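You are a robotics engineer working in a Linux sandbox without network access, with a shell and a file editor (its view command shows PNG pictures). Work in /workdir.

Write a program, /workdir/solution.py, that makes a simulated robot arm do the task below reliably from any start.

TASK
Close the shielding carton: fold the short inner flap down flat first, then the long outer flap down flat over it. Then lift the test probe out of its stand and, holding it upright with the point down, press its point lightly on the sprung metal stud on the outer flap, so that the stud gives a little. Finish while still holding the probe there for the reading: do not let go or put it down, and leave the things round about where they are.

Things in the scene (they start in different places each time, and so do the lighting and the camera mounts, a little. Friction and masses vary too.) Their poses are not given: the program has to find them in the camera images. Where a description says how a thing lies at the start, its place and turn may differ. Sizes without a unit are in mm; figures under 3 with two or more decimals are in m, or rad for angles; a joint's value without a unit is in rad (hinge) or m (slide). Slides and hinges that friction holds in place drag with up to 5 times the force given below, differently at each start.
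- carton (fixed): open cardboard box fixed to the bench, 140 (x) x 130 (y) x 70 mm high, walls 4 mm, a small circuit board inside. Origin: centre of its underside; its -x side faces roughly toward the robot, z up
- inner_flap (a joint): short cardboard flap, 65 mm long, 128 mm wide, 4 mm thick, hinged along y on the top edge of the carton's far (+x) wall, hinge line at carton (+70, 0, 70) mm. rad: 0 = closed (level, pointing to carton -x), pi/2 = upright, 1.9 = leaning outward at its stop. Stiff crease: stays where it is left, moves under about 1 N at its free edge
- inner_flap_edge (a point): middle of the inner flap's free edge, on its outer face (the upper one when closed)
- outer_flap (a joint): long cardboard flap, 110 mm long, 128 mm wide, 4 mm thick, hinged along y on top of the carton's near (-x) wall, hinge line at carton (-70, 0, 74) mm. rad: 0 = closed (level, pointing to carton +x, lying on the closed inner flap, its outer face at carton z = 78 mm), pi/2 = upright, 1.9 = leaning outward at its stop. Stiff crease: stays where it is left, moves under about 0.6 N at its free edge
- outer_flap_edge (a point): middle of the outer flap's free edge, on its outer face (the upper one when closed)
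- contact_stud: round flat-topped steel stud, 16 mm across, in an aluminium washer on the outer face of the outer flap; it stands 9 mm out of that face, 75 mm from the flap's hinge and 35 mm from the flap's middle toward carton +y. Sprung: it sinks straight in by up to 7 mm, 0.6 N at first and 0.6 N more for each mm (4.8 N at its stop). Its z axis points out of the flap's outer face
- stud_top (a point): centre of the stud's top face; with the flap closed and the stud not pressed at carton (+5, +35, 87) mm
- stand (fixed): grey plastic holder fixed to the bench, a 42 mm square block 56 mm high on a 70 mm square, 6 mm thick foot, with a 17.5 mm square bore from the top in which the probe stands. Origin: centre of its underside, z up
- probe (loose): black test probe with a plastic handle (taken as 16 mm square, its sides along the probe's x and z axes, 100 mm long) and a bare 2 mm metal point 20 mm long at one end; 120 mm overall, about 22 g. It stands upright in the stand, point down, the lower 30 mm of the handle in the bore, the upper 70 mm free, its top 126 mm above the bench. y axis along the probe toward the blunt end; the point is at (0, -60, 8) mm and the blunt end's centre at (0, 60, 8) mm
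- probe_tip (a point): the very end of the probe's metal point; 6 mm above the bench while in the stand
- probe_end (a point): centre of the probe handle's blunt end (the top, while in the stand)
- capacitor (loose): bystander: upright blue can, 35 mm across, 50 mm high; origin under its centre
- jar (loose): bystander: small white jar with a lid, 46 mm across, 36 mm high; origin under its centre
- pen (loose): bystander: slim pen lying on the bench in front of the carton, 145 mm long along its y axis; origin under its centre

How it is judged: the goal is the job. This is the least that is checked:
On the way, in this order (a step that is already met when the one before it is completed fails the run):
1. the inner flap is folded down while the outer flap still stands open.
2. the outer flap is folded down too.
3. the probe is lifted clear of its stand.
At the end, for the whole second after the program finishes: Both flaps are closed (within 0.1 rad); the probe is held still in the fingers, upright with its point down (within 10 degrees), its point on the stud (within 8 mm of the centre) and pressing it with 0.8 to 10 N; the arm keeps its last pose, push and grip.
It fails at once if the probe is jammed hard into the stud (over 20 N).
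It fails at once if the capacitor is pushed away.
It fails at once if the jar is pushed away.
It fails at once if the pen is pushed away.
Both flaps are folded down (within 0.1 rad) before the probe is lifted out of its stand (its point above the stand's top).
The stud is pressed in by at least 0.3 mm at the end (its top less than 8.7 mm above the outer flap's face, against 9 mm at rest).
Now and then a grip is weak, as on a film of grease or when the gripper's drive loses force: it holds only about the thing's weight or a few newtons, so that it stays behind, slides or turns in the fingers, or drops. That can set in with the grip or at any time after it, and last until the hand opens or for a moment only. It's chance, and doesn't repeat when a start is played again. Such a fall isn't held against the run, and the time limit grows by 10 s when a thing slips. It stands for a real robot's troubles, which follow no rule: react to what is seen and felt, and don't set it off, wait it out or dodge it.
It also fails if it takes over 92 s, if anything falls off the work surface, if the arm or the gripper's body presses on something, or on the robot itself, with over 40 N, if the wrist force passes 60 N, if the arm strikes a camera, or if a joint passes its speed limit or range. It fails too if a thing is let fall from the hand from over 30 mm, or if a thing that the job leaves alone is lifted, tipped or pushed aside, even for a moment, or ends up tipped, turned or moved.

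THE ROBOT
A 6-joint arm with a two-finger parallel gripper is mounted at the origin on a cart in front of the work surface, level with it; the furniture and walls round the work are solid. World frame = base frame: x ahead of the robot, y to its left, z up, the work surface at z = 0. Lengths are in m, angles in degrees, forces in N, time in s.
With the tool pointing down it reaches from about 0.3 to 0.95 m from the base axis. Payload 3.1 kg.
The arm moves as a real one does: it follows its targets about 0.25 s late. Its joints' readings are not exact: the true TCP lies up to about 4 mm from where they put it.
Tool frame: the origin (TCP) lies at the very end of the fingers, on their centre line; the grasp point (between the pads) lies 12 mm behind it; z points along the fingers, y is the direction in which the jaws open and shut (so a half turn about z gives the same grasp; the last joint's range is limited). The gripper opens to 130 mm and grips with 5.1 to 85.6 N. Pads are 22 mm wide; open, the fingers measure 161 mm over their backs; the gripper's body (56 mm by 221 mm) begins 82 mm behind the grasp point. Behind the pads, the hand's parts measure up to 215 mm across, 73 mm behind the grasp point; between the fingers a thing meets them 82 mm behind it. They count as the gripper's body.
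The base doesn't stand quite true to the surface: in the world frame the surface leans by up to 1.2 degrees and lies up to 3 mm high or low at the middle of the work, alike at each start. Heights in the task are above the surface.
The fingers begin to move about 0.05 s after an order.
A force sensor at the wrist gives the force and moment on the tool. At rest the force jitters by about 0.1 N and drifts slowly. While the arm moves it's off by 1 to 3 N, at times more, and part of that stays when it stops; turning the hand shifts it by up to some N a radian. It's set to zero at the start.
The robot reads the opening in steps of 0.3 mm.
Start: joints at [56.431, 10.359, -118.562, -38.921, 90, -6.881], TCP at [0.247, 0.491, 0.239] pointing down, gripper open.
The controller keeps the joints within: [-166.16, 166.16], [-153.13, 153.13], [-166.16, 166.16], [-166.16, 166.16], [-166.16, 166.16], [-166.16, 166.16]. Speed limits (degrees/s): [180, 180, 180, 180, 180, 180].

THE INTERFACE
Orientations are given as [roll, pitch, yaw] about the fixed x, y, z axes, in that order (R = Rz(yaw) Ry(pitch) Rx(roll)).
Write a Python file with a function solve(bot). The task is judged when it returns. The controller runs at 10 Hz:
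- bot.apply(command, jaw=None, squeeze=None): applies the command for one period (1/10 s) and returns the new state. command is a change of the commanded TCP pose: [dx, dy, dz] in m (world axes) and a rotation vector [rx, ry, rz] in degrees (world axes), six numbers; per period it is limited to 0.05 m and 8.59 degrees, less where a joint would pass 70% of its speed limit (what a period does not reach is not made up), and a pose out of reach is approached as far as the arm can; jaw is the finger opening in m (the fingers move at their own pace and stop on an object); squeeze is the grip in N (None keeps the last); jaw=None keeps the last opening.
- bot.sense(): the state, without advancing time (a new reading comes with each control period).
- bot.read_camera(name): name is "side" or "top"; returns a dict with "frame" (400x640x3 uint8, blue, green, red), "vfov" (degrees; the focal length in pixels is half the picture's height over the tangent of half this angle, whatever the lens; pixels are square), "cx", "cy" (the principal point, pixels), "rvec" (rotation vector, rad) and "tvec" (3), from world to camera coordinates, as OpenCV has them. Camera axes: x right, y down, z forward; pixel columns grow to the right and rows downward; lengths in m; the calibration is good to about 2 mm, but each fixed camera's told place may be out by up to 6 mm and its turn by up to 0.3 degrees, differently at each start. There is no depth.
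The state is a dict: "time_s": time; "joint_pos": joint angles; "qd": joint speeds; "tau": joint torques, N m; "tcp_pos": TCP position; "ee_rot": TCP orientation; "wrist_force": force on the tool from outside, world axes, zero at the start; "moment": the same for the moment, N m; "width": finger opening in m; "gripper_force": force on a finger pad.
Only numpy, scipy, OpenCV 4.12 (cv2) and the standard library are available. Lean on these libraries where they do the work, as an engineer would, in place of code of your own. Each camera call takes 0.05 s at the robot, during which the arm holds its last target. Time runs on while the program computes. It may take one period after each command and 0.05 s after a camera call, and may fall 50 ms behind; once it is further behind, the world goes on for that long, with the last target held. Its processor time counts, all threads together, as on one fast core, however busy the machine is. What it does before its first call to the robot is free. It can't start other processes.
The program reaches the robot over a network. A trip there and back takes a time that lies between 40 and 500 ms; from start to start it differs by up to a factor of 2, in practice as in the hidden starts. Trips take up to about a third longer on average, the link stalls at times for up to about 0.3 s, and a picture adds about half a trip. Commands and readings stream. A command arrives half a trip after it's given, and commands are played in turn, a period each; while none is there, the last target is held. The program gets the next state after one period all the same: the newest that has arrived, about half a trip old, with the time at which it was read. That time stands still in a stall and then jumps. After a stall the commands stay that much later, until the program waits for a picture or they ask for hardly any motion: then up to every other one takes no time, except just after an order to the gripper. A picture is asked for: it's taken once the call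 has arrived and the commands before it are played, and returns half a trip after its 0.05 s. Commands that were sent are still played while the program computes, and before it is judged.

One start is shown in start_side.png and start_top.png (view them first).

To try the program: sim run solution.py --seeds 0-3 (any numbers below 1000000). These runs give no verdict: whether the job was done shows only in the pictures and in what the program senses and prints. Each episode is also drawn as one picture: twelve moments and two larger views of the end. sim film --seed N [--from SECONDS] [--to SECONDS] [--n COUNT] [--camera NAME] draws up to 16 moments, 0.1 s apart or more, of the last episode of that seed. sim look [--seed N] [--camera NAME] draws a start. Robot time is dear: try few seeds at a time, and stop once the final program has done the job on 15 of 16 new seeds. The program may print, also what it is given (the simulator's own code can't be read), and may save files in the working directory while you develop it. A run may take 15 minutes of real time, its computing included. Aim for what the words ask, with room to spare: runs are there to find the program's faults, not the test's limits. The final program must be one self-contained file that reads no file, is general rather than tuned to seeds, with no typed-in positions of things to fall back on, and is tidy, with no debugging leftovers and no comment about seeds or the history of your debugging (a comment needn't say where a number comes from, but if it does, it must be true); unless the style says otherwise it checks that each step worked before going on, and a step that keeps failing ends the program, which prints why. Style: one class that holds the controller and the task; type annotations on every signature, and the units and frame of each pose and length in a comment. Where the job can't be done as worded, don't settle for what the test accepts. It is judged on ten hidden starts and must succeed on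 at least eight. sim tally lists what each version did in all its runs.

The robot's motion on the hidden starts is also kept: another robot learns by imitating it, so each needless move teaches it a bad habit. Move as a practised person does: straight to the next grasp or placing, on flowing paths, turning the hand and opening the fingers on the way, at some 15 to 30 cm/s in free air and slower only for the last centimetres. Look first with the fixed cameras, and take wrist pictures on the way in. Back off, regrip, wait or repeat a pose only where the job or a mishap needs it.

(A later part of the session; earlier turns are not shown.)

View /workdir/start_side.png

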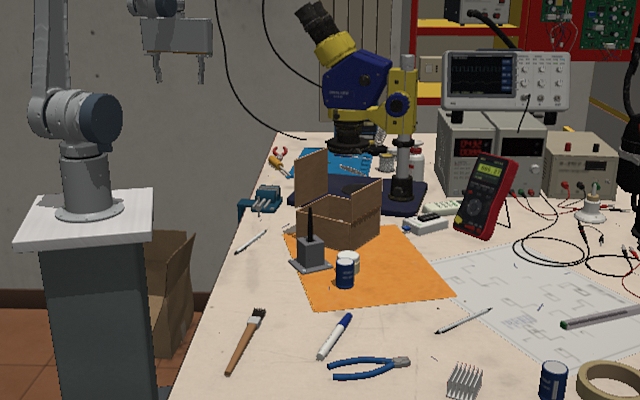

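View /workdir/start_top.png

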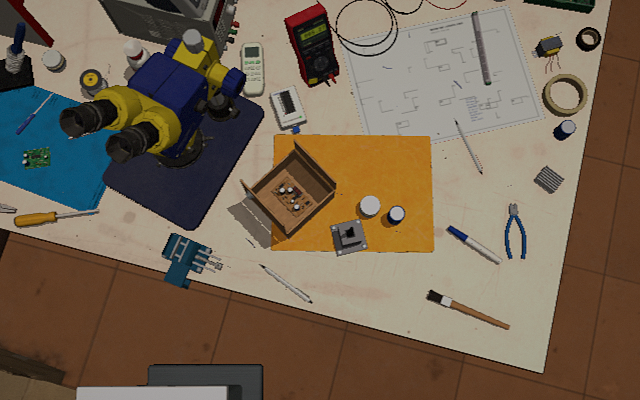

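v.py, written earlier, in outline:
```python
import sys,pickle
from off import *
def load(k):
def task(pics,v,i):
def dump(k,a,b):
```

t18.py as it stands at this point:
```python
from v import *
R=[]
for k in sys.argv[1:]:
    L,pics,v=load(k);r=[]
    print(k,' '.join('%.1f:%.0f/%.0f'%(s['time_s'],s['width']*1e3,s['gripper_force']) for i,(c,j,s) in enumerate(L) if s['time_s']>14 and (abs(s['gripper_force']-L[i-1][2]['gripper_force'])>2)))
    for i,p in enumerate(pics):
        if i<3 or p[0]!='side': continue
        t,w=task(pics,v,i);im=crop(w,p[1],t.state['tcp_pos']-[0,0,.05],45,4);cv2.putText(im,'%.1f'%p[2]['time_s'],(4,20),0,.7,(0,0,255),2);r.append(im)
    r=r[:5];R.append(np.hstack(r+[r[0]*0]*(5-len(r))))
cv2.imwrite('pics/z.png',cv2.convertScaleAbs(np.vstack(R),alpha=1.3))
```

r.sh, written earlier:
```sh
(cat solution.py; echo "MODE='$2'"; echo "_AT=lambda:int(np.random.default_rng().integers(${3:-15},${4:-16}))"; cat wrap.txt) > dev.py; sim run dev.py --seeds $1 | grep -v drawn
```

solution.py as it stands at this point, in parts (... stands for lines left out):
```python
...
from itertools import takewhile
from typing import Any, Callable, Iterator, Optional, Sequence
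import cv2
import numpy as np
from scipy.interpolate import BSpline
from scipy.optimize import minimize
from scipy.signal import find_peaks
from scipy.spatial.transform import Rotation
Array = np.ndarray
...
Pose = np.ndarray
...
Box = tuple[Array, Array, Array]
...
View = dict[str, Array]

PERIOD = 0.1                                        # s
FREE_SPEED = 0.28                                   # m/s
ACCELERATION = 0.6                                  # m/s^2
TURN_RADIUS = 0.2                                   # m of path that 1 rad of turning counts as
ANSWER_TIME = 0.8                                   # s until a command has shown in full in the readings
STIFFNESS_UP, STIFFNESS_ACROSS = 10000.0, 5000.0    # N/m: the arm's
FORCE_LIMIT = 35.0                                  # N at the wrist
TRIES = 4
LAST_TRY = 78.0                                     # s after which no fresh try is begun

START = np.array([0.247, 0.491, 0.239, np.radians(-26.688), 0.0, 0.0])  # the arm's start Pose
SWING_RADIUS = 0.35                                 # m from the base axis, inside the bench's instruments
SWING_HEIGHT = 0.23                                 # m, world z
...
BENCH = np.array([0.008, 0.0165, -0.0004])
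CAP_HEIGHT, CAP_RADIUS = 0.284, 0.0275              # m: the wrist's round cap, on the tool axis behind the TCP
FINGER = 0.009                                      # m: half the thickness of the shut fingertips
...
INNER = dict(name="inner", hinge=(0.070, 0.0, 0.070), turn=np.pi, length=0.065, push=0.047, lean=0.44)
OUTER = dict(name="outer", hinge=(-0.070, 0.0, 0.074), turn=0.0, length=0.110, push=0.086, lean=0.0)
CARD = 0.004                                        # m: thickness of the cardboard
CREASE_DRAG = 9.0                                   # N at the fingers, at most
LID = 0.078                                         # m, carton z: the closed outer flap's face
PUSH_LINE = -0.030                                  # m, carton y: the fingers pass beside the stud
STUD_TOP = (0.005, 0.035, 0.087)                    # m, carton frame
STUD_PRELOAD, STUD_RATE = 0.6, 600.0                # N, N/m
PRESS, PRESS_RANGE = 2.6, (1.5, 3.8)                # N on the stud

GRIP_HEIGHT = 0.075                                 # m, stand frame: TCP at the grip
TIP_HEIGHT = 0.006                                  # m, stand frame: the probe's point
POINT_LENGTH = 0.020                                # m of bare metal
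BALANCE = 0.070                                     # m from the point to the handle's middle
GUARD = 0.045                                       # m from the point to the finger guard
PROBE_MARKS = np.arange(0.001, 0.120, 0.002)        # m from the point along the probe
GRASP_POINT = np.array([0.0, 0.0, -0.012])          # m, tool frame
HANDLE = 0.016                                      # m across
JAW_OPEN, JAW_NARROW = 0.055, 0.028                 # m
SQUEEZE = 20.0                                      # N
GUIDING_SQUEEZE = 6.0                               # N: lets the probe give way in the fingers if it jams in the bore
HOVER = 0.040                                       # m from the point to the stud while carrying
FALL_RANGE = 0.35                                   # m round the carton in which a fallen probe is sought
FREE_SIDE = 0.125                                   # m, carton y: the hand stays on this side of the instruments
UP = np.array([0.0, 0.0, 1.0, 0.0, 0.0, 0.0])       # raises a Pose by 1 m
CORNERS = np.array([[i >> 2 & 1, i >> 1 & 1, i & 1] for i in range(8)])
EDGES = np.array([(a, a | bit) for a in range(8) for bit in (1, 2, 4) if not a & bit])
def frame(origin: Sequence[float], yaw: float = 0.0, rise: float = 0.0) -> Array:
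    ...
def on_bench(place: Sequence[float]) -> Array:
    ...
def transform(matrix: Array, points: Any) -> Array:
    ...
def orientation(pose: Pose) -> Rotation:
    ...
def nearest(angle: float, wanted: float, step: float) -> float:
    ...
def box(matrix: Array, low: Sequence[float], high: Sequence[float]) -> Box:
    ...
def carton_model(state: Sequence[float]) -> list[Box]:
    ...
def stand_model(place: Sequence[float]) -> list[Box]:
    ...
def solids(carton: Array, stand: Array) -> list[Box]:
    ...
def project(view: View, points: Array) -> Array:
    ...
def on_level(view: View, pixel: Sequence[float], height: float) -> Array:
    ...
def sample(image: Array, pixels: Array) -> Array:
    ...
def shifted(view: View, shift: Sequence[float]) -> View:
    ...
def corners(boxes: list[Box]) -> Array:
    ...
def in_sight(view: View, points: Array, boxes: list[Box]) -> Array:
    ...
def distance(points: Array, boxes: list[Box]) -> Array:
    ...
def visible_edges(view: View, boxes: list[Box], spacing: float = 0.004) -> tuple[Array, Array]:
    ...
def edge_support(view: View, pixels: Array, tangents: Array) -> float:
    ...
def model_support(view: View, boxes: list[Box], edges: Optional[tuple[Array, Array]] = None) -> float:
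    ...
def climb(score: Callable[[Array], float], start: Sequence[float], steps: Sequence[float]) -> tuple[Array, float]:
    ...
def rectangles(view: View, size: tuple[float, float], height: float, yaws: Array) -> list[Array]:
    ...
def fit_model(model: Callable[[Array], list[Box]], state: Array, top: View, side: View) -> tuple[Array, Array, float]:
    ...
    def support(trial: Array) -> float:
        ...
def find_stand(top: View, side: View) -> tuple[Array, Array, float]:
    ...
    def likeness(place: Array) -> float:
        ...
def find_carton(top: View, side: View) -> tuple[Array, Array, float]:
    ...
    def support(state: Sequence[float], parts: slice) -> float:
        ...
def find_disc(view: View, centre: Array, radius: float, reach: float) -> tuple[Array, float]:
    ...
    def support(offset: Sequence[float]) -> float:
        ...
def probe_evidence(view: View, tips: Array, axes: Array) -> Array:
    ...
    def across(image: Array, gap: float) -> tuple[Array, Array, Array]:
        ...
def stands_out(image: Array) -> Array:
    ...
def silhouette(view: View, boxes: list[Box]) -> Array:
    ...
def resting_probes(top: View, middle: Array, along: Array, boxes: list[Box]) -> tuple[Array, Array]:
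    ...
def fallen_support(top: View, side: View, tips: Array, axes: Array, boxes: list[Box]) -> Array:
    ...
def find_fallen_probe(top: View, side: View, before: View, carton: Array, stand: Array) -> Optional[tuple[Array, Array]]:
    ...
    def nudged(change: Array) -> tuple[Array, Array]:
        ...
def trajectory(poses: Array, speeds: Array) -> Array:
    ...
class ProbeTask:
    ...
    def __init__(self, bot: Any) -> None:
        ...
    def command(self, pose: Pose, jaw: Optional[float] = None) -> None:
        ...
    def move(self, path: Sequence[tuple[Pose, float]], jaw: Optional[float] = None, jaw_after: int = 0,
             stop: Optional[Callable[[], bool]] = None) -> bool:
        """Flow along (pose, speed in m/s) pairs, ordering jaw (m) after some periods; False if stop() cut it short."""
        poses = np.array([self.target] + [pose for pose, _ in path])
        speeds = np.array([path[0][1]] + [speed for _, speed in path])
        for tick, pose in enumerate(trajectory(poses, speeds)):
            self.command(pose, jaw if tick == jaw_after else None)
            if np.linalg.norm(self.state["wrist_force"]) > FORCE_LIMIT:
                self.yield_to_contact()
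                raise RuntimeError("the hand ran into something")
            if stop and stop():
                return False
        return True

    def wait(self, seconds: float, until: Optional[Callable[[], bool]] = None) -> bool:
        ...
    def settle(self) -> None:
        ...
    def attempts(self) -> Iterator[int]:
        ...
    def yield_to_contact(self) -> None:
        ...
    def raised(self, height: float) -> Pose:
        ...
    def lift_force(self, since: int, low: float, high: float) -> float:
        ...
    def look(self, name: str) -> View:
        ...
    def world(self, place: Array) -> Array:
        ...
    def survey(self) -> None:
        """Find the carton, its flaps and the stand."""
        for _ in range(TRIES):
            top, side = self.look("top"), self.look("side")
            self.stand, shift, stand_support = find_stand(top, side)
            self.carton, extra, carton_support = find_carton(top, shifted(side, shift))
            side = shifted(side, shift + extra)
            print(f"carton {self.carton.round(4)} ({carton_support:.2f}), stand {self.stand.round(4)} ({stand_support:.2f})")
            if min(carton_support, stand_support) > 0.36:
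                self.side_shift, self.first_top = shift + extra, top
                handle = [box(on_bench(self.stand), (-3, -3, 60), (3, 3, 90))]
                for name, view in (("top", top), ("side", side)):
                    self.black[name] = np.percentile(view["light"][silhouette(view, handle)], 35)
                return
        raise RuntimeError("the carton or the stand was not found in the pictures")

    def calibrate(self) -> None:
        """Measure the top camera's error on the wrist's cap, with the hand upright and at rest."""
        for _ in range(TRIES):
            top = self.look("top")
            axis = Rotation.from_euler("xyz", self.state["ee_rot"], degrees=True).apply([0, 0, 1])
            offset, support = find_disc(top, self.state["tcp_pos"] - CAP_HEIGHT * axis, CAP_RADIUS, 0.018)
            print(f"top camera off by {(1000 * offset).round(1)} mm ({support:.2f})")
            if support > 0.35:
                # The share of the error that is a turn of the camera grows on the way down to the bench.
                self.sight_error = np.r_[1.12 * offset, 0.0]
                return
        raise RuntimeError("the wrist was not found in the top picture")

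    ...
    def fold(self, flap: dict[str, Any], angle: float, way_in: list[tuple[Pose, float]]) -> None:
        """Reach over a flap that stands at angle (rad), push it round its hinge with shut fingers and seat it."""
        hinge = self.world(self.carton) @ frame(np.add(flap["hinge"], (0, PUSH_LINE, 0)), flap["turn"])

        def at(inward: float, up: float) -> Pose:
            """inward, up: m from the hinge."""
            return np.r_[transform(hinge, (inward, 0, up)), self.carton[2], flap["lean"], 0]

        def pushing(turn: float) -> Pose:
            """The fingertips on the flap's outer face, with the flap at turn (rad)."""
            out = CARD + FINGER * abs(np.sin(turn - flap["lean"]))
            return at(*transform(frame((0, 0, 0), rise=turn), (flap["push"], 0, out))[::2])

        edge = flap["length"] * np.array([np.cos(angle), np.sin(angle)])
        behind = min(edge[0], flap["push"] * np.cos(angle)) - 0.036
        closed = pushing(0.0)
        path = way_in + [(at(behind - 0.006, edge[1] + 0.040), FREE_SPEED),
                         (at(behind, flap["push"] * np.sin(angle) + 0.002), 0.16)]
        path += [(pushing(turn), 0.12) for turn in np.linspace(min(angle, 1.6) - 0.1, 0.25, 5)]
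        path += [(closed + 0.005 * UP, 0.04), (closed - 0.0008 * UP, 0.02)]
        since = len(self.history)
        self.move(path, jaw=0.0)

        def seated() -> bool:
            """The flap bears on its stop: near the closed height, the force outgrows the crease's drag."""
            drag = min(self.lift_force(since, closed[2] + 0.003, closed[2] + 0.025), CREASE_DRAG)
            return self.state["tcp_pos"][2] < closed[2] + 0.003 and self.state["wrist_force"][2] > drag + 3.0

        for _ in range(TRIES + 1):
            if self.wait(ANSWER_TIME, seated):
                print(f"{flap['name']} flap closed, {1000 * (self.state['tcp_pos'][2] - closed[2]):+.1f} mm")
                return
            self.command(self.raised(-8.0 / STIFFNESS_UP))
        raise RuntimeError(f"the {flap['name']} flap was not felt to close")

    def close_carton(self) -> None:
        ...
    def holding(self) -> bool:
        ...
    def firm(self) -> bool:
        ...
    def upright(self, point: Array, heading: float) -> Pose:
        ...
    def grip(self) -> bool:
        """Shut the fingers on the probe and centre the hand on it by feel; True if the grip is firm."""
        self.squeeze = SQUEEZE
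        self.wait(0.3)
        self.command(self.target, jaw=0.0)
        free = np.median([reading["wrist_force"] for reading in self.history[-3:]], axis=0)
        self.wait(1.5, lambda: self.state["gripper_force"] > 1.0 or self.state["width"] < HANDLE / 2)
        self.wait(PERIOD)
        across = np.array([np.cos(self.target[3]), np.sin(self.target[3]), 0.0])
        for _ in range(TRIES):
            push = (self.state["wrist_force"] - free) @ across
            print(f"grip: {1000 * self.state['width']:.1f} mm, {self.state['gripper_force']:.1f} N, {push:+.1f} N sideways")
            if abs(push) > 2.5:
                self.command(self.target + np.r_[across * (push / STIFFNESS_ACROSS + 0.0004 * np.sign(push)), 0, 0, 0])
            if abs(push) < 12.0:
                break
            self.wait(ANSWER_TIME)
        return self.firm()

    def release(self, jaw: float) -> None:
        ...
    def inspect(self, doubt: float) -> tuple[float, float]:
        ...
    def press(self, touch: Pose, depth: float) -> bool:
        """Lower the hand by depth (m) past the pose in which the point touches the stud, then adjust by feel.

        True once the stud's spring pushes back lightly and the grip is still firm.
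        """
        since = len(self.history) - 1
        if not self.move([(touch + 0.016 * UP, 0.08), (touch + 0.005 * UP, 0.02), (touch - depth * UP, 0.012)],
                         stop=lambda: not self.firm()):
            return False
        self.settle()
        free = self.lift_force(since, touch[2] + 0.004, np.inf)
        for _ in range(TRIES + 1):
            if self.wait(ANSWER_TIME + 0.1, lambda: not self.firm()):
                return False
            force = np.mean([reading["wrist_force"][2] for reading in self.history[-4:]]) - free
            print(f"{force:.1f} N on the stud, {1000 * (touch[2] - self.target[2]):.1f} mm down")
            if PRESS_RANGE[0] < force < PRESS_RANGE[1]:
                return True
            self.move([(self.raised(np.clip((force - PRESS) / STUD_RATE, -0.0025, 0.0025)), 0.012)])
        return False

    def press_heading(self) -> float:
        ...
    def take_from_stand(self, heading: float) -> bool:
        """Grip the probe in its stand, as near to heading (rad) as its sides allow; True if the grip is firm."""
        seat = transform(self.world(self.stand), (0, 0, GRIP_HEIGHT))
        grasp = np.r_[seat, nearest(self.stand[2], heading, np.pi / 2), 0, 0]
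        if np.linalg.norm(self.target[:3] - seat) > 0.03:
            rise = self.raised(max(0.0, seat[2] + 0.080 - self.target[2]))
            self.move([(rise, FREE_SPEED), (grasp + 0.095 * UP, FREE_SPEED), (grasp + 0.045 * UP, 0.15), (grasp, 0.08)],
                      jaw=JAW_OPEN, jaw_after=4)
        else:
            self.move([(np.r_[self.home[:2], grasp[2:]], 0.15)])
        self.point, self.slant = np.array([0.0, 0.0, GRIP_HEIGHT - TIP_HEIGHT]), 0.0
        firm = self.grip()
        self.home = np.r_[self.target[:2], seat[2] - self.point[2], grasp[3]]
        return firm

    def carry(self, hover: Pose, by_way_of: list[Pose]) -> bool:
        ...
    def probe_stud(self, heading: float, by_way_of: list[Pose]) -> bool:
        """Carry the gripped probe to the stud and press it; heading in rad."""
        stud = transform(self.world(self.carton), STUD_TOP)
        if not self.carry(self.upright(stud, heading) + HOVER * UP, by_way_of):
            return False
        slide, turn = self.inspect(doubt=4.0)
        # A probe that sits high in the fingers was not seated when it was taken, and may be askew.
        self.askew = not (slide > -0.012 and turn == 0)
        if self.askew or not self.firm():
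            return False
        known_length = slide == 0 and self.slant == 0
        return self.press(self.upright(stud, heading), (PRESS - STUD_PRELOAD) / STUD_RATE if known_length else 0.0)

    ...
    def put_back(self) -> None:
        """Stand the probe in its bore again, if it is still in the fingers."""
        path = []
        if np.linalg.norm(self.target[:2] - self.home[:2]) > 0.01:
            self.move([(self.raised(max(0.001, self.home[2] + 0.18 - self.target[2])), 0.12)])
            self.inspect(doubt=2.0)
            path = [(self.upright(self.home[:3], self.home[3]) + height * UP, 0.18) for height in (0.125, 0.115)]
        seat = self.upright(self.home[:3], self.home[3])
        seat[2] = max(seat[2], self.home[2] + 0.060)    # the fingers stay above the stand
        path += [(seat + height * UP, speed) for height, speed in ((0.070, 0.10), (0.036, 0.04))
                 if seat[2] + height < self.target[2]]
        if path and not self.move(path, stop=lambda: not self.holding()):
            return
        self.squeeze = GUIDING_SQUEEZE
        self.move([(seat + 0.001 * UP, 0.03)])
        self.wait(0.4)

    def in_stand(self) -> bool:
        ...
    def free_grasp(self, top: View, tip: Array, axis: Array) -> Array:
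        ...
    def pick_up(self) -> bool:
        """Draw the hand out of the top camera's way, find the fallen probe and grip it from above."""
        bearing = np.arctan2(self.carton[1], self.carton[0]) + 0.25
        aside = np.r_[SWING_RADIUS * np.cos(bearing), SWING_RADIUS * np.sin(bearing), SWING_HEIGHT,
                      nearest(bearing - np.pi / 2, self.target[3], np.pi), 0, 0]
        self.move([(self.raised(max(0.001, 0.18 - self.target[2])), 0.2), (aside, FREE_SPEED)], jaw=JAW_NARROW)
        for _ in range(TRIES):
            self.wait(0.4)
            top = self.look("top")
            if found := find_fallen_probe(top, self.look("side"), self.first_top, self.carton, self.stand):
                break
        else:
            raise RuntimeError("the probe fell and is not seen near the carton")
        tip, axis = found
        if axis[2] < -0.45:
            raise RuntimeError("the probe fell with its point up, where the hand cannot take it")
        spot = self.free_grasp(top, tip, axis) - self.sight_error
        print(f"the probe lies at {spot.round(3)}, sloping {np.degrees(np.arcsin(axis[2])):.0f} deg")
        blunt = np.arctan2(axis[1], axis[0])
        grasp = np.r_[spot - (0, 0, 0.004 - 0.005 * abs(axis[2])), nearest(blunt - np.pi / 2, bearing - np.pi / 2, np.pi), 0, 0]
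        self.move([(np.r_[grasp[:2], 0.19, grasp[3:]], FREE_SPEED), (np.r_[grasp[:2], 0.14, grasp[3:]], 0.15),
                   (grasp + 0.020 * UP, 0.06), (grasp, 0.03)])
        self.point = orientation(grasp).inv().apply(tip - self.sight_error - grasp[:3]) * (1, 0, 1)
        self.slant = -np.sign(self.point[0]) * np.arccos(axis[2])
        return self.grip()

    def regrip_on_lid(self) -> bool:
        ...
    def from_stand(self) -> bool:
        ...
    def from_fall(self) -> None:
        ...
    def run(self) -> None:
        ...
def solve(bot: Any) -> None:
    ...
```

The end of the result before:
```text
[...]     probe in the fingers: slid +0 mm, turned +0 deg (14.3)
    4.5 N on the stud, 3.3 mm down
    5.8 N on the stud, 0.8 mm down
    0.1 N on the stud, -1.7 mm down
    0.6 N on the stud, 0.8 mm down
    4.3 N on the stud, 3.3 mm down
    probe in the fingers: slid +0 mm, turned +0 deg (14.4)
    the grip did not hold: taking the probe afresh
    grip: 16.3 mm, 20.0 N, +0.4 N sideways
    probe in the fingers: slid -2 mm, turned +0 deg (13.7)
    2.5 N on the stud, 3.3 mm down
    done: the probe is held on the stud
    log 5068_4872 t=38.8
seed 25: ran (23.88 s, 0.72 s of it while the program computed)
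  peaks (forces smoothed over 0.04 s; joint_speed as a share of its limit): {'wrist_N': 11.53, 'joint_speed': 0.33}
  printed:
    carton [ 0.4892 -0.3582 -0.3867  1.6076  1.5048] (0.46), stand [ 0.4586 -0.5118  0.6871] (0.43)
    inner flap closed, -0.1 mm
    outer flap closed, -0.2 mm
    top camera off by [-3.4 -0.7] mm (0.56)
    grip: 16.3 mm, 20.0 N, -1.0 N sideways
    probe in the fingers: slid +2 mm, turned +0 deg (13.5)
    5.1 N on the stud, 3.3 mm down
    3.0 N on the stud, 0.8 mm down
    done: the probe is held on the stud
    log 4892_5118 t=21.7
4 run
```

```bash
cd /workdir; python3 -c "
from v import *
dump('5219_4806',6.3,12);print();dump('5219_4776',11.2,13.7);print();dump('5219_4776',19.0,24.5)"; python3 t18.py 5219_4776 5068_4872 4892_5118 5219_4806
```

View /workdir/pics/z.png

```text
6.36 [ 552.4 -394.   110. ] [ 610.6 -424.7  134.9] [ 0.  -0.6  0.7] 0.6 0.0 
6.46 [ 543.6 -389.5  103.4] [ 606.9 -421.9  125.2] [ 0.1 -0.5  0.8] 0.6 0.0 
6.56 [ 536.4 -385.8   94.8] [ 599.4 -416.5  117.8] [-0.3  0.6 -0.3] 0.6 0.0 
6.61 [ 531.4 -383.    85.6] [ 595.2 -414.   116.2] [ 0.1 -0.3  0.6] 0.6 0.0 
6.76 [ 528.9 -381.6   80.1] [ 583.4 -408.1  116.6] [ 4.9 -2.7  6.8] 0.6 2.8 
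6.85 [ 528.5 -381.4   76.5] [ 574.1 -403.5  115.6] [ 3.9 -2.6  7.4] 0.6 2.9 
6.95 [ 528.5 -381.4   74.6] [ 563.9 -398.5  112.6] [ 2.9 -0.8  9. ] 0.6 2.9 
7.06 [ 528.5 -381.4   74.6] [ 553.5 -393.2  106.8] [ 0.6 -0.4  8.5] 0.6 2.9 
7.15 [ 528.5 -381.4   74.6] [ 545.8 -389.2  100. ] [-0.6  0.3  9.1] 0.6 2.9 
7.25 [ 528.5 -381.4   74.6] [ 539.5 -385.9   92. ] [ 2.  -1.3  4.4] 0.6 2.6 
7.25 [ 528.5 -381.4   74.6] [ 539.5 -385.9   92. ] [ 2.  -1.3  4.4] 0.6 2.6 
7.44 [ 528.5 -381.4   74.6] [ 534.8 -383.3   83. ] [ 6.7 -2.9  5.2] 0.6 3.5 
7.56 [ 528.5 -381.4   74.6] [ 533.9 -382.8   80.8] [ 6.6 -2.9  6. ] 0.6 3.4 
7.66 [ 528.5 -381.4   74.6] [ 533.5 -382.6   79.8] [ 6.7 -3.1  6. ] 0.6 3.4 
7.75 [ 528.5 -381.4   74.6] [ 533.2 -382.5   79.1] [ 6.9 -2.8  6. ] 0.6 3.4 
7.85 [ 528.5 -381.4   73.8] [ 533.1 -382.4   78.8] [ 6.6 -3.1  6.1] 0.6 3.3 
7.93 [ 528.5 -381.4   73.8] [ 533.  -382.4   78.6] [ 6.5 -2.9  6.3] 0.6 3.3 
8.05 [ 528.5 -381.4   73.8] [ 533.  -382.4   78.5] [ 6.7 -2.8  6.3] 0.6 3.3 
8.17 [ 528.5 -381.4   73.8] [ 533.  -382.4   78.5] [ 6.4 -2.5  6.6] 0.6 3.4 
8.25 [ 528.5 -381.4   73.8] [ 533.  -382.3   78.2] [ 6.5 -2.4  6.7] 0.6 3.4 
8.36 [ 528.5 -381.4   73.8] [ 532.9 -382.3   77.9] [ 6.4 -2.6  6.7] 0.6 3.4 
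8.47 [ 528.5 -381.4   73.8] [ 532.9 -382.3   77.8] [ 6.2 -2.7  6.5] 0.6 3.4 
8.55 [ 528.5 -381.4   73.8] [ 532.9 -382.3   77.7] [ 6.  -2.4  6.5] 0.6 3.4 
8.66 [ 528.5 -381.4   73.8] [ 532.9 -382.3   77.7] [ 6.3 -2.5  6.6] 0.6 3.4 
8.74 [ 528.5 -381.4   73. ] [ 532.9 -382.3   77.6] [ 6.1 -2.7  6.5] 0.6 3.4 
8.85 [ 528.5 -381.4   73. ] [ 532.9 -382.3   77.6] [ 6.1 -2.4  6.6] 0.6 3.4 
8.97 [ 528.5 -381.4   73. ] [ 532.9 -382.3   77.6] [ 6.3 -2.5  6.6] 0.6 3.4 
9.06 [ 528.5 -381.4   73. ] [ 532.8 -382.3   77.6] [ 6.1 -2.5  6.5] 0.6 3.4 
9.16 [ 528.5 -381.4   73. ] [ 532.8 -382.2   77.3] [ 5.9 -2.3  6.9] 0.6 3.4 
9.27 [ 528.5 -381.4   73. ] [ 532.8 -382.2   77. ] [ 5.7 -2.2  6.6] 0.6 3.4 
9.35 [ 528.5 -381.4   73. ] [ 532.7 -382.2   76.9] [ 6.2 -2.6  6.8] 0.6 3.4 
9.46 [ 528.5 -381.4   73. ] [ 532.7 -382.2   76.8] [ 5.9 -2.3  6.9] 0.6 3.4 
9.55 [ 528.5 -381.4   73. ] [ 532.7 -382.2   76.8] [ 6.  -2.2  6.9] 0.6 3.4 
9.65 [ 528.5 -381.4   72.2] [ 532.7 -382.2   76.8] [ 5.7 -2.3  6.9] 0.6 3.4 
9.74 [ 528.5 -381.4   72.2] [ 532.7 -382.2   76.8] [ 5.9 -2.3  7. ] 0.6 3.4 
9.81 [ 528.5 -381.4   72.2] [ 532.7 -382.2   76.8] [ 5.8 -2.1  7.1] 0.6 3.4 
9.93 [ 528.5 -381.4   72.2] [ 532.7 -382.2   76.8] [ 5.9 -2.1  6.9] 0.6 3.4 
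10.04 [ 528.5 -381.4   72.2] [ 532.7 -382.2   76.5] [ 5.5 -2.1  7.5] 0.6 3.4 
10.15 [ 528.5 -381.4   72.2] [ 532.7 -382.2   76.2] [ 5.6 -2.2  6.9] 0.6 3.4 
10.26 [ 528.5 -381.4   72.2] [ 532.6 -382.1   76.1] [ 5.6 -2.   7. ] 0.6 3.4 
10.36 [ 528.5 -381.4   72.2] [ 532.6 -382.1   76. ] [ 5.5 -2.2  7. ] 0.6 3.4 
10.45 [ 528.5 -381.4   72.2] [ 532.6 -382.1   76. ] [ 5.4 -2.   7.3] 0.6 3.4 
10.51 [ 528.5 -381.4   71.4] [ 532.6 -382.1   76. ] [ 5.5 -2.1  7. ] 0.6 3.4 
10.65 [ 528.5 -381.4   71.4] [ 532.6 -382.1   76. ] [ 5.7 -1.9  7.4] 0.6 3.4 
10.73 [ 528.5 -381.4   71.4] [ 532.6 -382.1   76. ] [ 5.4 -2.3  7.4] 0.6 3.4 
10.86 [ 528.5 -381.4   71.4] [ 532.6 -382.1   75.9] [ 5.2 -2.1  7.1] 0.6 3.4 
10.91 [ 528.5 -381.4   71.4] [ 532.6 -382.1   75.8] [ 5.3 -2.   7.1] 0.6 3.4 
11.05 [ 528.5 -381.4   71.4] [ 532.6 -382.1   75.4] [ 4.9 -2.2  7.1] 0.6 3.4 
11.16 [ 528.5 -381.4   71.4] [ 532.5 -382.1   75.2] [ 5.2 -2.   7.6] 0.6 3.4 
11.25 [ 528.5 -381.4   71.4] [ 532.5 -382.1   75.2] [ 5.1 -1.8  7.5] 0.6 3.4 
11.35 [ 528.5 -381.4   71.4] [ 532.5 -382.1   75.1] [ 5.  -1.8  7.4] 0.6 3.4 
11.43 [ 528.5 -381.4   70.6] [ 532.5 -382.1   75.1] [ 5.2 -1.7  7.4] 0.6 3.4  side top

11.23 [ 518.5 -367.8   74.9] [ 518.6 -367.5   76.3] [-0.4 -0.1  0.6] 0.6 0.2 
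11.34 [ 518.5 -367.8   74.9] [ 518.8 -367.6   75.5] [-0.5 -0.2  1. ] 0.6 0.3 
11.43 [ 518.5 -367.8   74.9] [ 518.9 -367.6   75.3] [-2.4  1.8  4. ] 0.6 1.9  top
11.91 [ 518.5 -367.8   77.9] [ 519.  -367.7   75.3] [-4.1  2.7  6.9] 0.6 3.3 
12.04 [ 518.3 -368.2   86.5] [ 519.  -367.7   75.3] [-4.2  3.   6.7] 0.6 3.3 
12.14 [ 517.5 -369.7  100.9] [ 519.  -367.7   75.3] [-4.3  3.   6.8] 0.6 3.3 
12.23 [ 515.  -374.4  119.5] [ 518.9 -367.7   75.3] [-4.2  2.8  6.8] 0.6 3.2 
12.33 [ 510.6 -382.4  135.3] [ 518.3 -367.    76.5] [ 0.4 -0.7 -0.7] 0.6 0.0 0.055
12.43 [ 504.6 -393.6  147. ] [ 518.8 -366.4   82.6] [ 0.4 -1.  -0.3] 0.6 0.0 
12.53 [ 496.4 -408.7  155. ] [ 518.7 -368.    95.6] [ 0.5 -0.4  0.1] 3.9 0.0 
12.64 [ 485.9 -428.1  158.8] [ 516.9 -372.5  111.5] [ 0.4 -1.   0.3] 30.5 0.0 
12.72 [ 475.9 -446.5  159.6] [ 514.5 -377.5  122.4] [ 1.3 -1.2  0.9] 48.8 0.0 
12.78 [ 468.3 -460.7  157.5] [ 511.6 -383.3  131.2] [ 0.2 -1.4  1.1] 53.5 0.0 
12.78 [ 463.3 -470.   152.5] [ 511.6 -383.3  131.2] [ 0.2 -1.4  1.1] 53.5 0.0 
13.03 [ 461.  -474.1  145.3] [ 493.8 -416.7  152.2] [-0.5 -1.4  0.7] 55.1 0.0 
13.12 [ 460.7 -474.7  135. ] [ 484.2 -432.1  155.6] [-0.2 -2.2 -0.2] 55.1 0.0 
13.23 [ 460.7 -474.7  119.4] [ 478.8 -441.2  157.6] [-0.1 -2.7 -0.2] 55.1 0.0 
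13.34 [ 460.7 -474.7  104.5] [ 475.6 -449.9  158.8] [ 0.5 -2.7  2.1] 55.1 0.0 
13.39 [ 460.7 -474.7   92.1] [ 472.5 -454.7  157.4] [-0.2 -2.9  0.6] 55.1 0.0 
13.53 [ 460.7 -474.7   81.6] [ 464.6 -466.2  149.6] [ 0.3 -3.1  0.1] 55.1 0.0 
13.63 [ 460.7 -474.7   73.4] [ 462.4 -472.8  142.9] [ 0.5 -4.   0.5] 55.1 0.0 
13.69 [ 460.7 -474.7   70.5] [ 461.7 -475.   136.9] [-0.2 -4.3  0. ] 55.1 0.0 

19.01 [ 541.8 -303.2  152.6] [ 541.8 -302.8  162.4] [ 0.3 -1.9 -0.5] 16.3 20.0 
19.12 [ 541.8 -303.2  151.6] [ 541.8 -302.8  159.1] [ 0.4 -2.5 -0.1] 16.3 20.0 
19.23 [ 541.8 -303.2  151.6] [ 541.8 -302.8  156.7] [ 0.5 -2.2  0. ] 16.3 20.0 
19.32 [ 541.8 -303.2  151.6] [ 541.8 -302.8  155.1] [ 0.2 -2.1  0.2] 16.3 20.0 
19.42 [ 541.8 -303.2  151.6] [ 542.  -302.9  153.8] [-0.1 -1.7  1.3] 16.3 20.0 
19.49 [ 541.8 -303.2  151.6] [ 542.  -302.9  153. ] [-0.1 -1.9  1.6] 16.3 20.0 
19.62 [ 541.8 -303.2  151.6] [ 542.  -302.9  152.1] [ 0.1 -1.8  2.2] 16.3 20.0 
19.73 [ 541.8 -303.2  151.6] [ 542.2 -303.   152. ] [ 0.  -1.9  3.4] 16.3 20.0 
19.82 [ 541.8 -303.2  151.6] [ 542.2 -303.1  151.9] [-0.1 -1.7  4.3] 16.3 20.0 
19.93 [ 541.8 -303.2  151.6] [ 542.2 -303.1  151.8] [-0.3 -1.9  5. ] 16.3 20.0 
20.02 [ 541.8 -303.2  151.6] [ 542.2 -303.1  151.8] [-0.2 -1.6  5.4] 16.3 20.0 
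20.12 [ 541.8 -303.2  151.6] [ 542.2 -303.1  151.7] [ 0.2 -1.7  5.4] 16.3 20.0 
20.23 [ 541.8 -303.2  151.6] [ 542.2 -303.1  151.7] [-0.  -2.1  5.4] 16.3 20.0 
20.32 [ 541.8 -303.2  152.4] [ 542.2 -303.1  151.7] [-0.2 -2.   5.2] 16.3 20.0 
20.43 [ 541.8 -303.2  153.3] [ 542.2 -303.1  151.7] [-0.2 -1.9  5.3] 16.3 20.0 
20.53 [ 541.8 -303.2  154.1] [ 542.2 -303.1  151.7] [-0.1 -2.   5.4] 16.3 20.0 
20.62 [ 541.8 -303.2  154.1] [ 542.2 -303.1  151.7] [-0.3 -2.   5.6] 16.3 20.0 
20.73 [ 541.8 -303.2  154.1] [ 542.2 -303.1  151.7] [-0.2 -1.8  5.6] 16.3 20.0 
20.82 [ 541.8 -303.2  154.1] [ 542.2 -303.1  151.7] [-0.2 -1.7  5.6] 16.3 20.0 
20.91 [ 541.8 -303.2  154.1] [ 542.1 -303.   151.7] [ 0.7 -2.6  6.1] 16.3 20.0 
21.02 [ 541.8 -303.2  154.1] [ 542.  -302.9  151.7] [ 1.2 -2.8  5.2] 16.3 20.0 
21.12 [ 541.8 -303.2  154.1] [ 541.8 -302.8  151.7] [-0.2 -2.   6. ] 16.3 20.0 
21.23 [ 541.8 -303.2  154.1] [ 541.7 -302.7  151.7] [ 0.1 -2.3  5.7] 16.3 20.0 
21.32 [ 541.8 -303.2  154.1] [ 541.7 -302.7  151.7] [-0.1 -2.   5.6] 16.3 20.0 
21.42 [ 541.8 -303.2  154.1] [ 541.7 -302.7  151.7] [ 0.  -1.8  5.6] 16.3 20.0 
21.52 [ 541.8 -303.2  154.9] [ 541.6 -302.7  151.7] [ 0.1 -1.9  5.8] 16.3 20.0 
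21.62 [ 541.8 -303.2  155.8] [ 541.6 -302.7  151.7] [ 0.  -2.1  5.7] 16.3 20.0 
21.70 [ 541.8 -303.2  156.6] [ 541.6 -302.7  151.7] [ 0.  -2.   5.7] 16.3 20.0 
21.83 [ 541.8 -303.2  156.6] [ 541.6 -302.7  151.7] [ 0.8 -2.2  5. ] 16.3 20.0 
21.92 [ 541.8 -303.2  156.6] [ 541.2 -302.4  151.8] [ 0.9 -2.8  3.9] 16.3 20.0 
22.02 [ 541.8 -303.2  156.6] [ 540.6 -301.9  152.2] [ 0.3 -1.8  1.6] 16.3 20.0 
22.13 [ 541.8 -303.2  156.6] [ 540.7 -302.1  153.5] [-0.3 -2.1  1.2] 16.3 20.0 
22.22 [ 541.8 -303.2  156.6] [ 541.  -302.2  154.3] [-0.1 -2.   0.6] 16.3 20.0 
22.33 [ 541.8 -303.2  156.6] [ 541.3 -302.4  155.1] [-0.  -1.7  0.1] 16.3 20.0 
22.43 [ 541.8 -303.2  156.6] [ 541.4 -302.5  155.4] [ 0.  -1.9 -0.4] 16.3 20.0 
22.52 [ 541.8 -303.2  156.6] [ 541.5 -302.6  155.6] [ 0.  -1.9 -0.3] 16.3 20.0 
22.62 [ 541.8 -303.2  156.6] [ 541.6 -302.7  155.8] [ 0.2 -1.8 -0.2] 16.3 20.0 
22.71 [ 541.8 -303.2  155.8] [ 541.7 -302.7  155.9] [-0.1 -1.9 -0.4] 16.3 20.0 
22.76 [ 541.8 -303.2  154.9] [ 541.7 -302.7  156. ] [-0.1 -2.  -0.4] 16.3 20.0 
22.93 [ 541.8 -303.2  154.1] [ 541.7 -302.8  156.1] [ 0.  -1.9 -0.3] 16.3 20.0 
23.01 [ 541.8 -303.2  154.1] [ 541.7 -302.8  156.1] [-0.1 -2.  -0.3] 16.3 20.0 
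23.12 [ 541.8 -303.2  154.1] [ 541.7 -302.8  156.1] [ 0.2 -1.9 -0.3] 16.3 20.0 
23.22 [ 541.8 -303.2  154.1] [ 541.8 -302.8  156.1] [ 0.1 -1.9 -0.7] 16.3 20.0 
23.31 [ 541.8 -303.2  154.1] [ 542.3 -303.1  156.3] [ 0.1 -1.8 -0.2] 16.3 20.0 
23.43 [ 541.8 -303.2  154.1] [ 542.6 -303.3  155.7] [ 0.4 -1.9 -0.1] 16.3 20.0 
23.53 [ 541.8 -303.2  154.1] [ 542.6 -303.4  155.2] [ 0.  -2.   0.5] 16.3 20.0 
23.62 [ 541.8 -303.2  154.1] [ 542.5 -303.3  154.8] [-0.  -1.7  0.5] 16.3 20.0 
23.69 [ 541.8 -303.2  154.1] [ 542.3 -303.2  154.5] [ 0.5 -2.2  0.6] 16.3 20.0 
23.82 [ 541.8 -303.2  154.1] [ 542.1 -303.   154.1] [ 0.3 -2.2  1.1] 16.3 20.0 
23.93 [ 541.8 -303.2  153.3] [ 542.  -302.9  153.9] [ 0.2 -2.1  1.1] 16.3 20.0 
24.02 [ 541.8 -303.2  152.4] [ 541.9 -302.9  153.8] [ 0.5 -2.2  1.1] 16.3 20.0 
24.13 [ 541.8 -303.2  151.6] [ 541.9 -302.9  153.8] [ 0.4 -2.1  1.1] 16.3 20.0 
24.23 [ 541.8 -303.2  151.6] [ 541.9 -302.8  153.6] [ 0.5 -1.8  1.5] 16.3 20.0 
24.32 [ 541.8 -303.2  151.6] [ 541.9 -302.8  153.2] [ 0.3 -1.9  1.3] 16.3 20.0 
24.43 [ 541.8 -303.2  151.6] [ 541.9 -302.8  152.6] [ 0.1 -1.7  1.9] 16.3 20.0 
5219_4776 14.5:16/20 29.4:16/6 31.2:40/0 32.2:16/20
5068_4872 15.1:16/20 30.2:16/6 32.0:27/0 33.2:16/20
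4892_5118 14.8:16/20
5219_4806 
Traceback (most recent call last):
  File "/workdir/t18.py", line 9, in <module>
    r=r[:5];R.append(np.hstack(r+[r[0]*0]*(5-len(r))))
                                  ~^^^
IndexError: list index out of range
```

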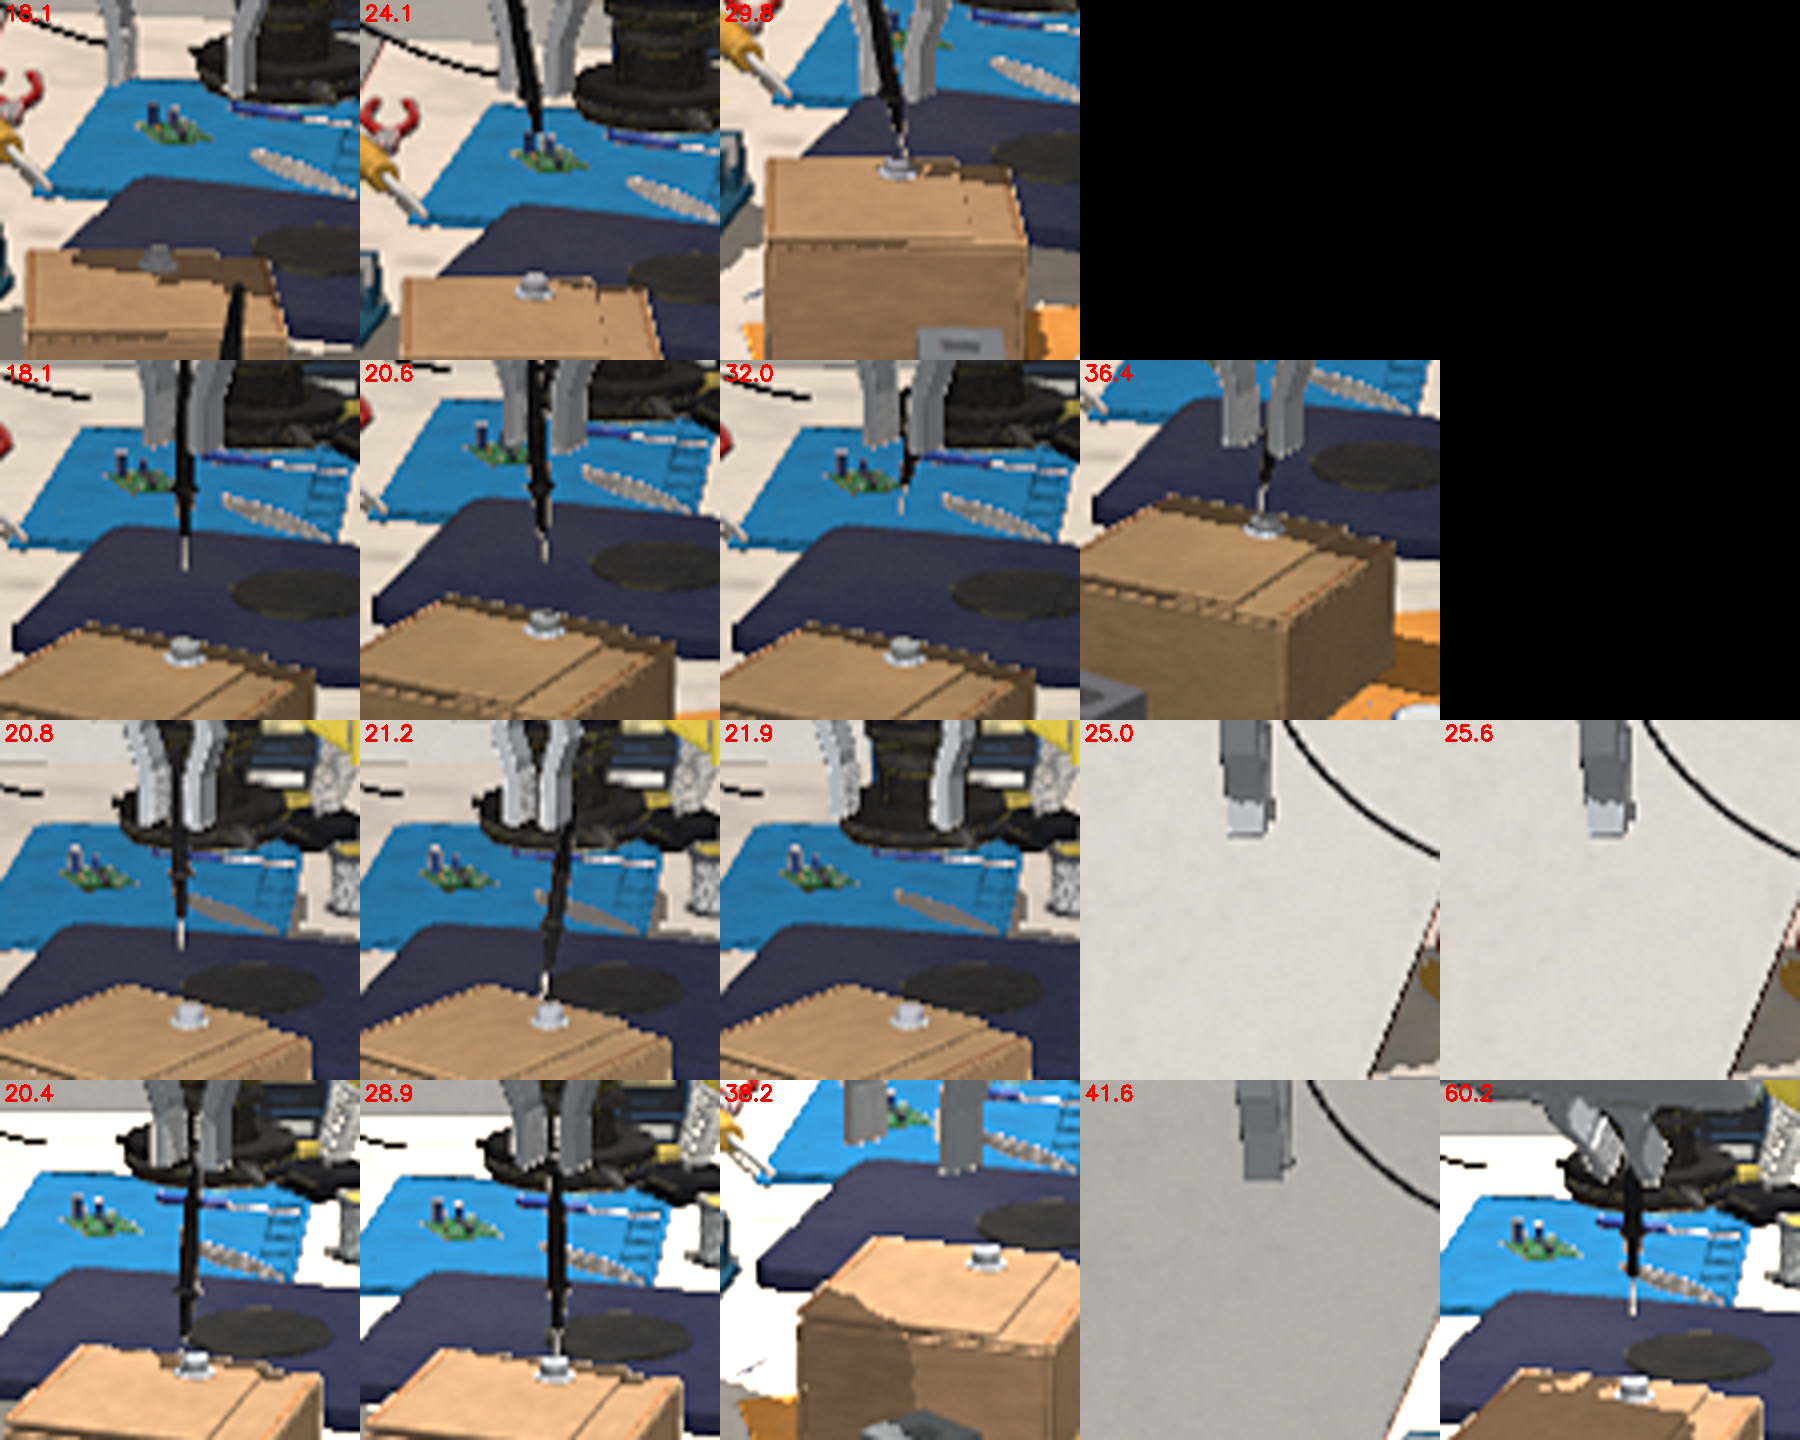

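```bash
cd /workdir; python3 - <<'E'
s=open('solution.py').read()
def rep(a,b):
    global s
    assert a in s,a
    s=s.replace(a,b)
rep('''STUD_PRELOAD, STUD_RATE = 0.6, 600.0                # N, N/m
PRESS, PRESS_RANGE = 2.6, (1.5, 3.8)                # N on the stud
''','''SINK = 0.0024                                       # m that the stud is meant to give: about 2 N
PRESS_RANGE = (1.3, 6.5)                            # N on the stud
''')
rep("STIFFNESS_UP, STIFFNESS_ACROSS = 10000.0, 5000.0    # N/m: the arm's","STIFFNESS = 5000.0                                  # N/m: the arm's, sideways\nSAG = 0.0005                                        # m by which the arm comes to rest below its target")
rep("STIFFNESS_ACROSS","STIFFNESS")
rep('''            self.command(self.raised(-8.0 / STIFFNESS_UP))
''','''            if self.state["wrist_force"][2] > 2 * CREASE_DRAG:
                break
            # A stiff crease bends the wrist aside, so the target goes down by what is still missing.
            self.command(self.raised(-np.clip(self.state["tcp_pos"][2] - closed[2] + 0.0015, 0.001, 0.005)))
''')
rep('''        raise RuntimeError(f"the {flap['name']} flap was not''','''        self.yield_to_contact()
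        raise RuntimeError(f"the {flap['name']} flap was not''')
rep("(touch - depth * UP, 0.012)]","(touch + (SAG - depth) * UP, 0.012)]")
rep('''        for _ in range(TRIES + 1):
            if self.wait(ANSWER_TIME + 0.1''','''        for _ in range(TRIES):
            if self.wait(ANSWER_TIME + 0.1''')
rep('''{1000 * (touch[2] - self.target[2]):.1f} mm down")''','''{1000 * (touch[2] - self.state['tcp_pos'][2]):.1f} mm down")''')
rep('''            self.move([(self.raised(np.clip((force - PRESS) / STUD_RATE, -0.0025, 0.0025)), 0.012)])
''','''            step = -0.0018 if force <= PRESS_RANGE[0] else 0.0025
            if self.target[2] + step < touch[2] - 0.006:
                break
            self.move([(self.raised(step), 0.012)])
''')
rep("(PRESS - STUD_PRELOAD) / STUD_RATE if known_length","SINK if known_length")
rep('''        self.point, self.slant = np.array([0.0, 0.0, GRIP_HEIGHT - TIP_HEIGHT]), 0.0
        firm = self.grip()
        self.home = np.r_[self.target[:2], seat[2] - self.point[2], grasp[3]]
''','''        firm = self.grip()
        self.home = np.r_[self.target[:2], seat[2] - GRIP_HEIGHT + TIP_HEIGHT, grasp[3]]
        self.point, self.slant = np.array([0.0, 0.0, self.state["tcp_pos"][2] - self.home[2]]), 0.0
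''')
rep('''        self.wait(0.3)
        self.command(self.target, jaw=0.0)''','''        self.wait(0.4)
        self.command(self.target, jaw=0.0)''')
open('solution.py','w').write(s)
E
bash r.sh 22-27 | grep -v -E "printed|carton .\b"
```

```text
seed 22: ran (30.88 s, 0.68 s of it while the program computed)
  peaks (forces smoothed over 0.04 s; joint_speed as a share of its limit): {'wrist_N': 16.93, 'joint_speed': 0.35}
    carton [ 0.5219 -0.343  -0.4623  1.7827  1.5924] (0.51), stand [ 0.4484 -0.4806  1.0838] (0.53)
    inner flap closed, -0.5 mm
    outer flap closed, -0.4 mm
    top camera off by [ 0.3 -2.6] mm (0.62)
    grip: 16.3 mm, 19.9 N, +4.1 N sideways
    the grip did not hold: taking the probe afresh
    grip: 16.3 mm, 20.0 N, +0.4 N sideways
    the grip did not hold: taking the probe afresh
    grip: 16.3 mm, 19.9 N, -0.3 N sideways
    probe in the fingers: slid +0 mm, turned +0 deg (13.6)
    1.5 N on the stud, 2.3 mm down
    done: the probe is held on the stud
    log 5219_4806 t=28.5
seed 23: ran (22.33 s, 0.72 s of it while the program computed)
  peaks (forces smoothed over 0.04 s; joint_speed as a share of its limit): {'wrist_N': 9.14, 'joint_speed': 0.35}
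    carton [ 0.5219 -0.3326 -0.5707  1.7823  1.4483] (0.49), stand [ 0.4638 -0.4776  0.5856] (0.41)
    inner flap closed, -0.3 mm
    outer flap closed, -0.4 mm
    top camera off by [ 2.3 -3.4] mm (0.57)
    grip: 16.3 mm, 20.0 N, -0.6 N sideways
    probe in the fingers: slid +0 mm, turned +0 deg (13.9)
    1.6 N on the stud, 2.3 mm down
    done: the probe is held on the stud
    log 5219_4776 t=20.2
seed 24: ran (23.03 s, 0.67 s of it while the program computed)
  peaks (forces smoothed over 0.04 s; joint_speed as a share of its limit): {'wrist_N': 8.95, 'joint_speed': 0.33}
    carton [ 0.5068 -0.3364 -0.4628  1.4457  1.6756] (0.54), stand [ 0.4564 -0.4872  0.5721] (0.53)
    inner flap closed, -0.1 mm
    outer flap closed, -0.3 mm
    top camera off by [-3.6  8.1] mm (0.64)
    grip: 16.3 mm, 20.0 N, -0.1 N sideways
    probe in the fingers: slid +0 mm, turned +0 deg (13.6)
    1.8 N on the stud, 2.3 mm down
    done: the probe is held on the stud
    log 5068_4872 t=20.7
seed 25: ran (22.81 s, 0.68 s of it while the program computed)
  peaks (forces smoothed over 0.04 s; joint_speed as a share of its limit): {'wrist_N': 27.33, 'joint_speed': 0.33}
    carton [ 0.4892 -0.3582 -0.3867  1.6076  1.5048] (0.46), stand [ 0.4586 -0.5118  0.6871] (0.43)
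    inner flap closed, -0.0 mm
    outer flap closed, -0.3 mm
    top camera off by [-3.2 -0.8] mm (0.55)
    grip: 16.3 mm, 20.0 N, -0.5 N sideways
    probe in the fingers: slid +2 mm, turned +0 deg (12.5)
    1.6 N on the stud, 2.3 mm down
    done: the probe is held on the stud
    log 4892_5118 t=20.5
seed 26: ran (22.92 s, 0.68 s of it while the program computed)
  peaks (forces smoothed over 0.04 s; joint_speed as a share of its limit): {'wrist_N': 13.73, 'joint_speed': 0.34}
    carton [ 0.5042 -0.3441 -0.4007  1.7938  1.4873] (0.53), stand [ 0.4774 -0.5043  0.7097] (0.55)
    inner flap closed, -0.5 mm
    outer flap closed, -0.4 mm
    top camera off by [-4.4  3. ] mm (0.54)
    grip: 16.3 mm, 19.8 N, +1.4 N sideways
    probe in the fingers: slid +0 mm, turned +0 deg (13.5)
    1.7 N on the stud, 2.3 mm down
    done: the probe is held on the stud
    log 5042_5043 t=20.9
seed 27: ran (23.92 s, 0.68 s of it while the program computed)
  peaks (forces smoothed over 0.04 s; joint_speed as a share of its limit): {'wrist_N': 18.03, 'joint_speed': 0.35}
    carton [ 0.5615 -0.2741 -0.5353  1.6649  1.7234] (0.51), stand [ 0.5126 -0.4429  0.6201] (0.50)
    inner flap closed, -0.7 mm
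    outer flap closed, -0.5 mm
    top camera off by [5.3 0.3] mm (0.63)
    grip: 16.6 mm, 19.8 N, -5.2 N sideways
    probe in the fingers: slid +2 mm, turned +0 deg (10.2)
    1.9 N on the stud, 2.3 mm down
    done: the probe is held on the stud
    log 5615_4429 t=21.8
6 run
```

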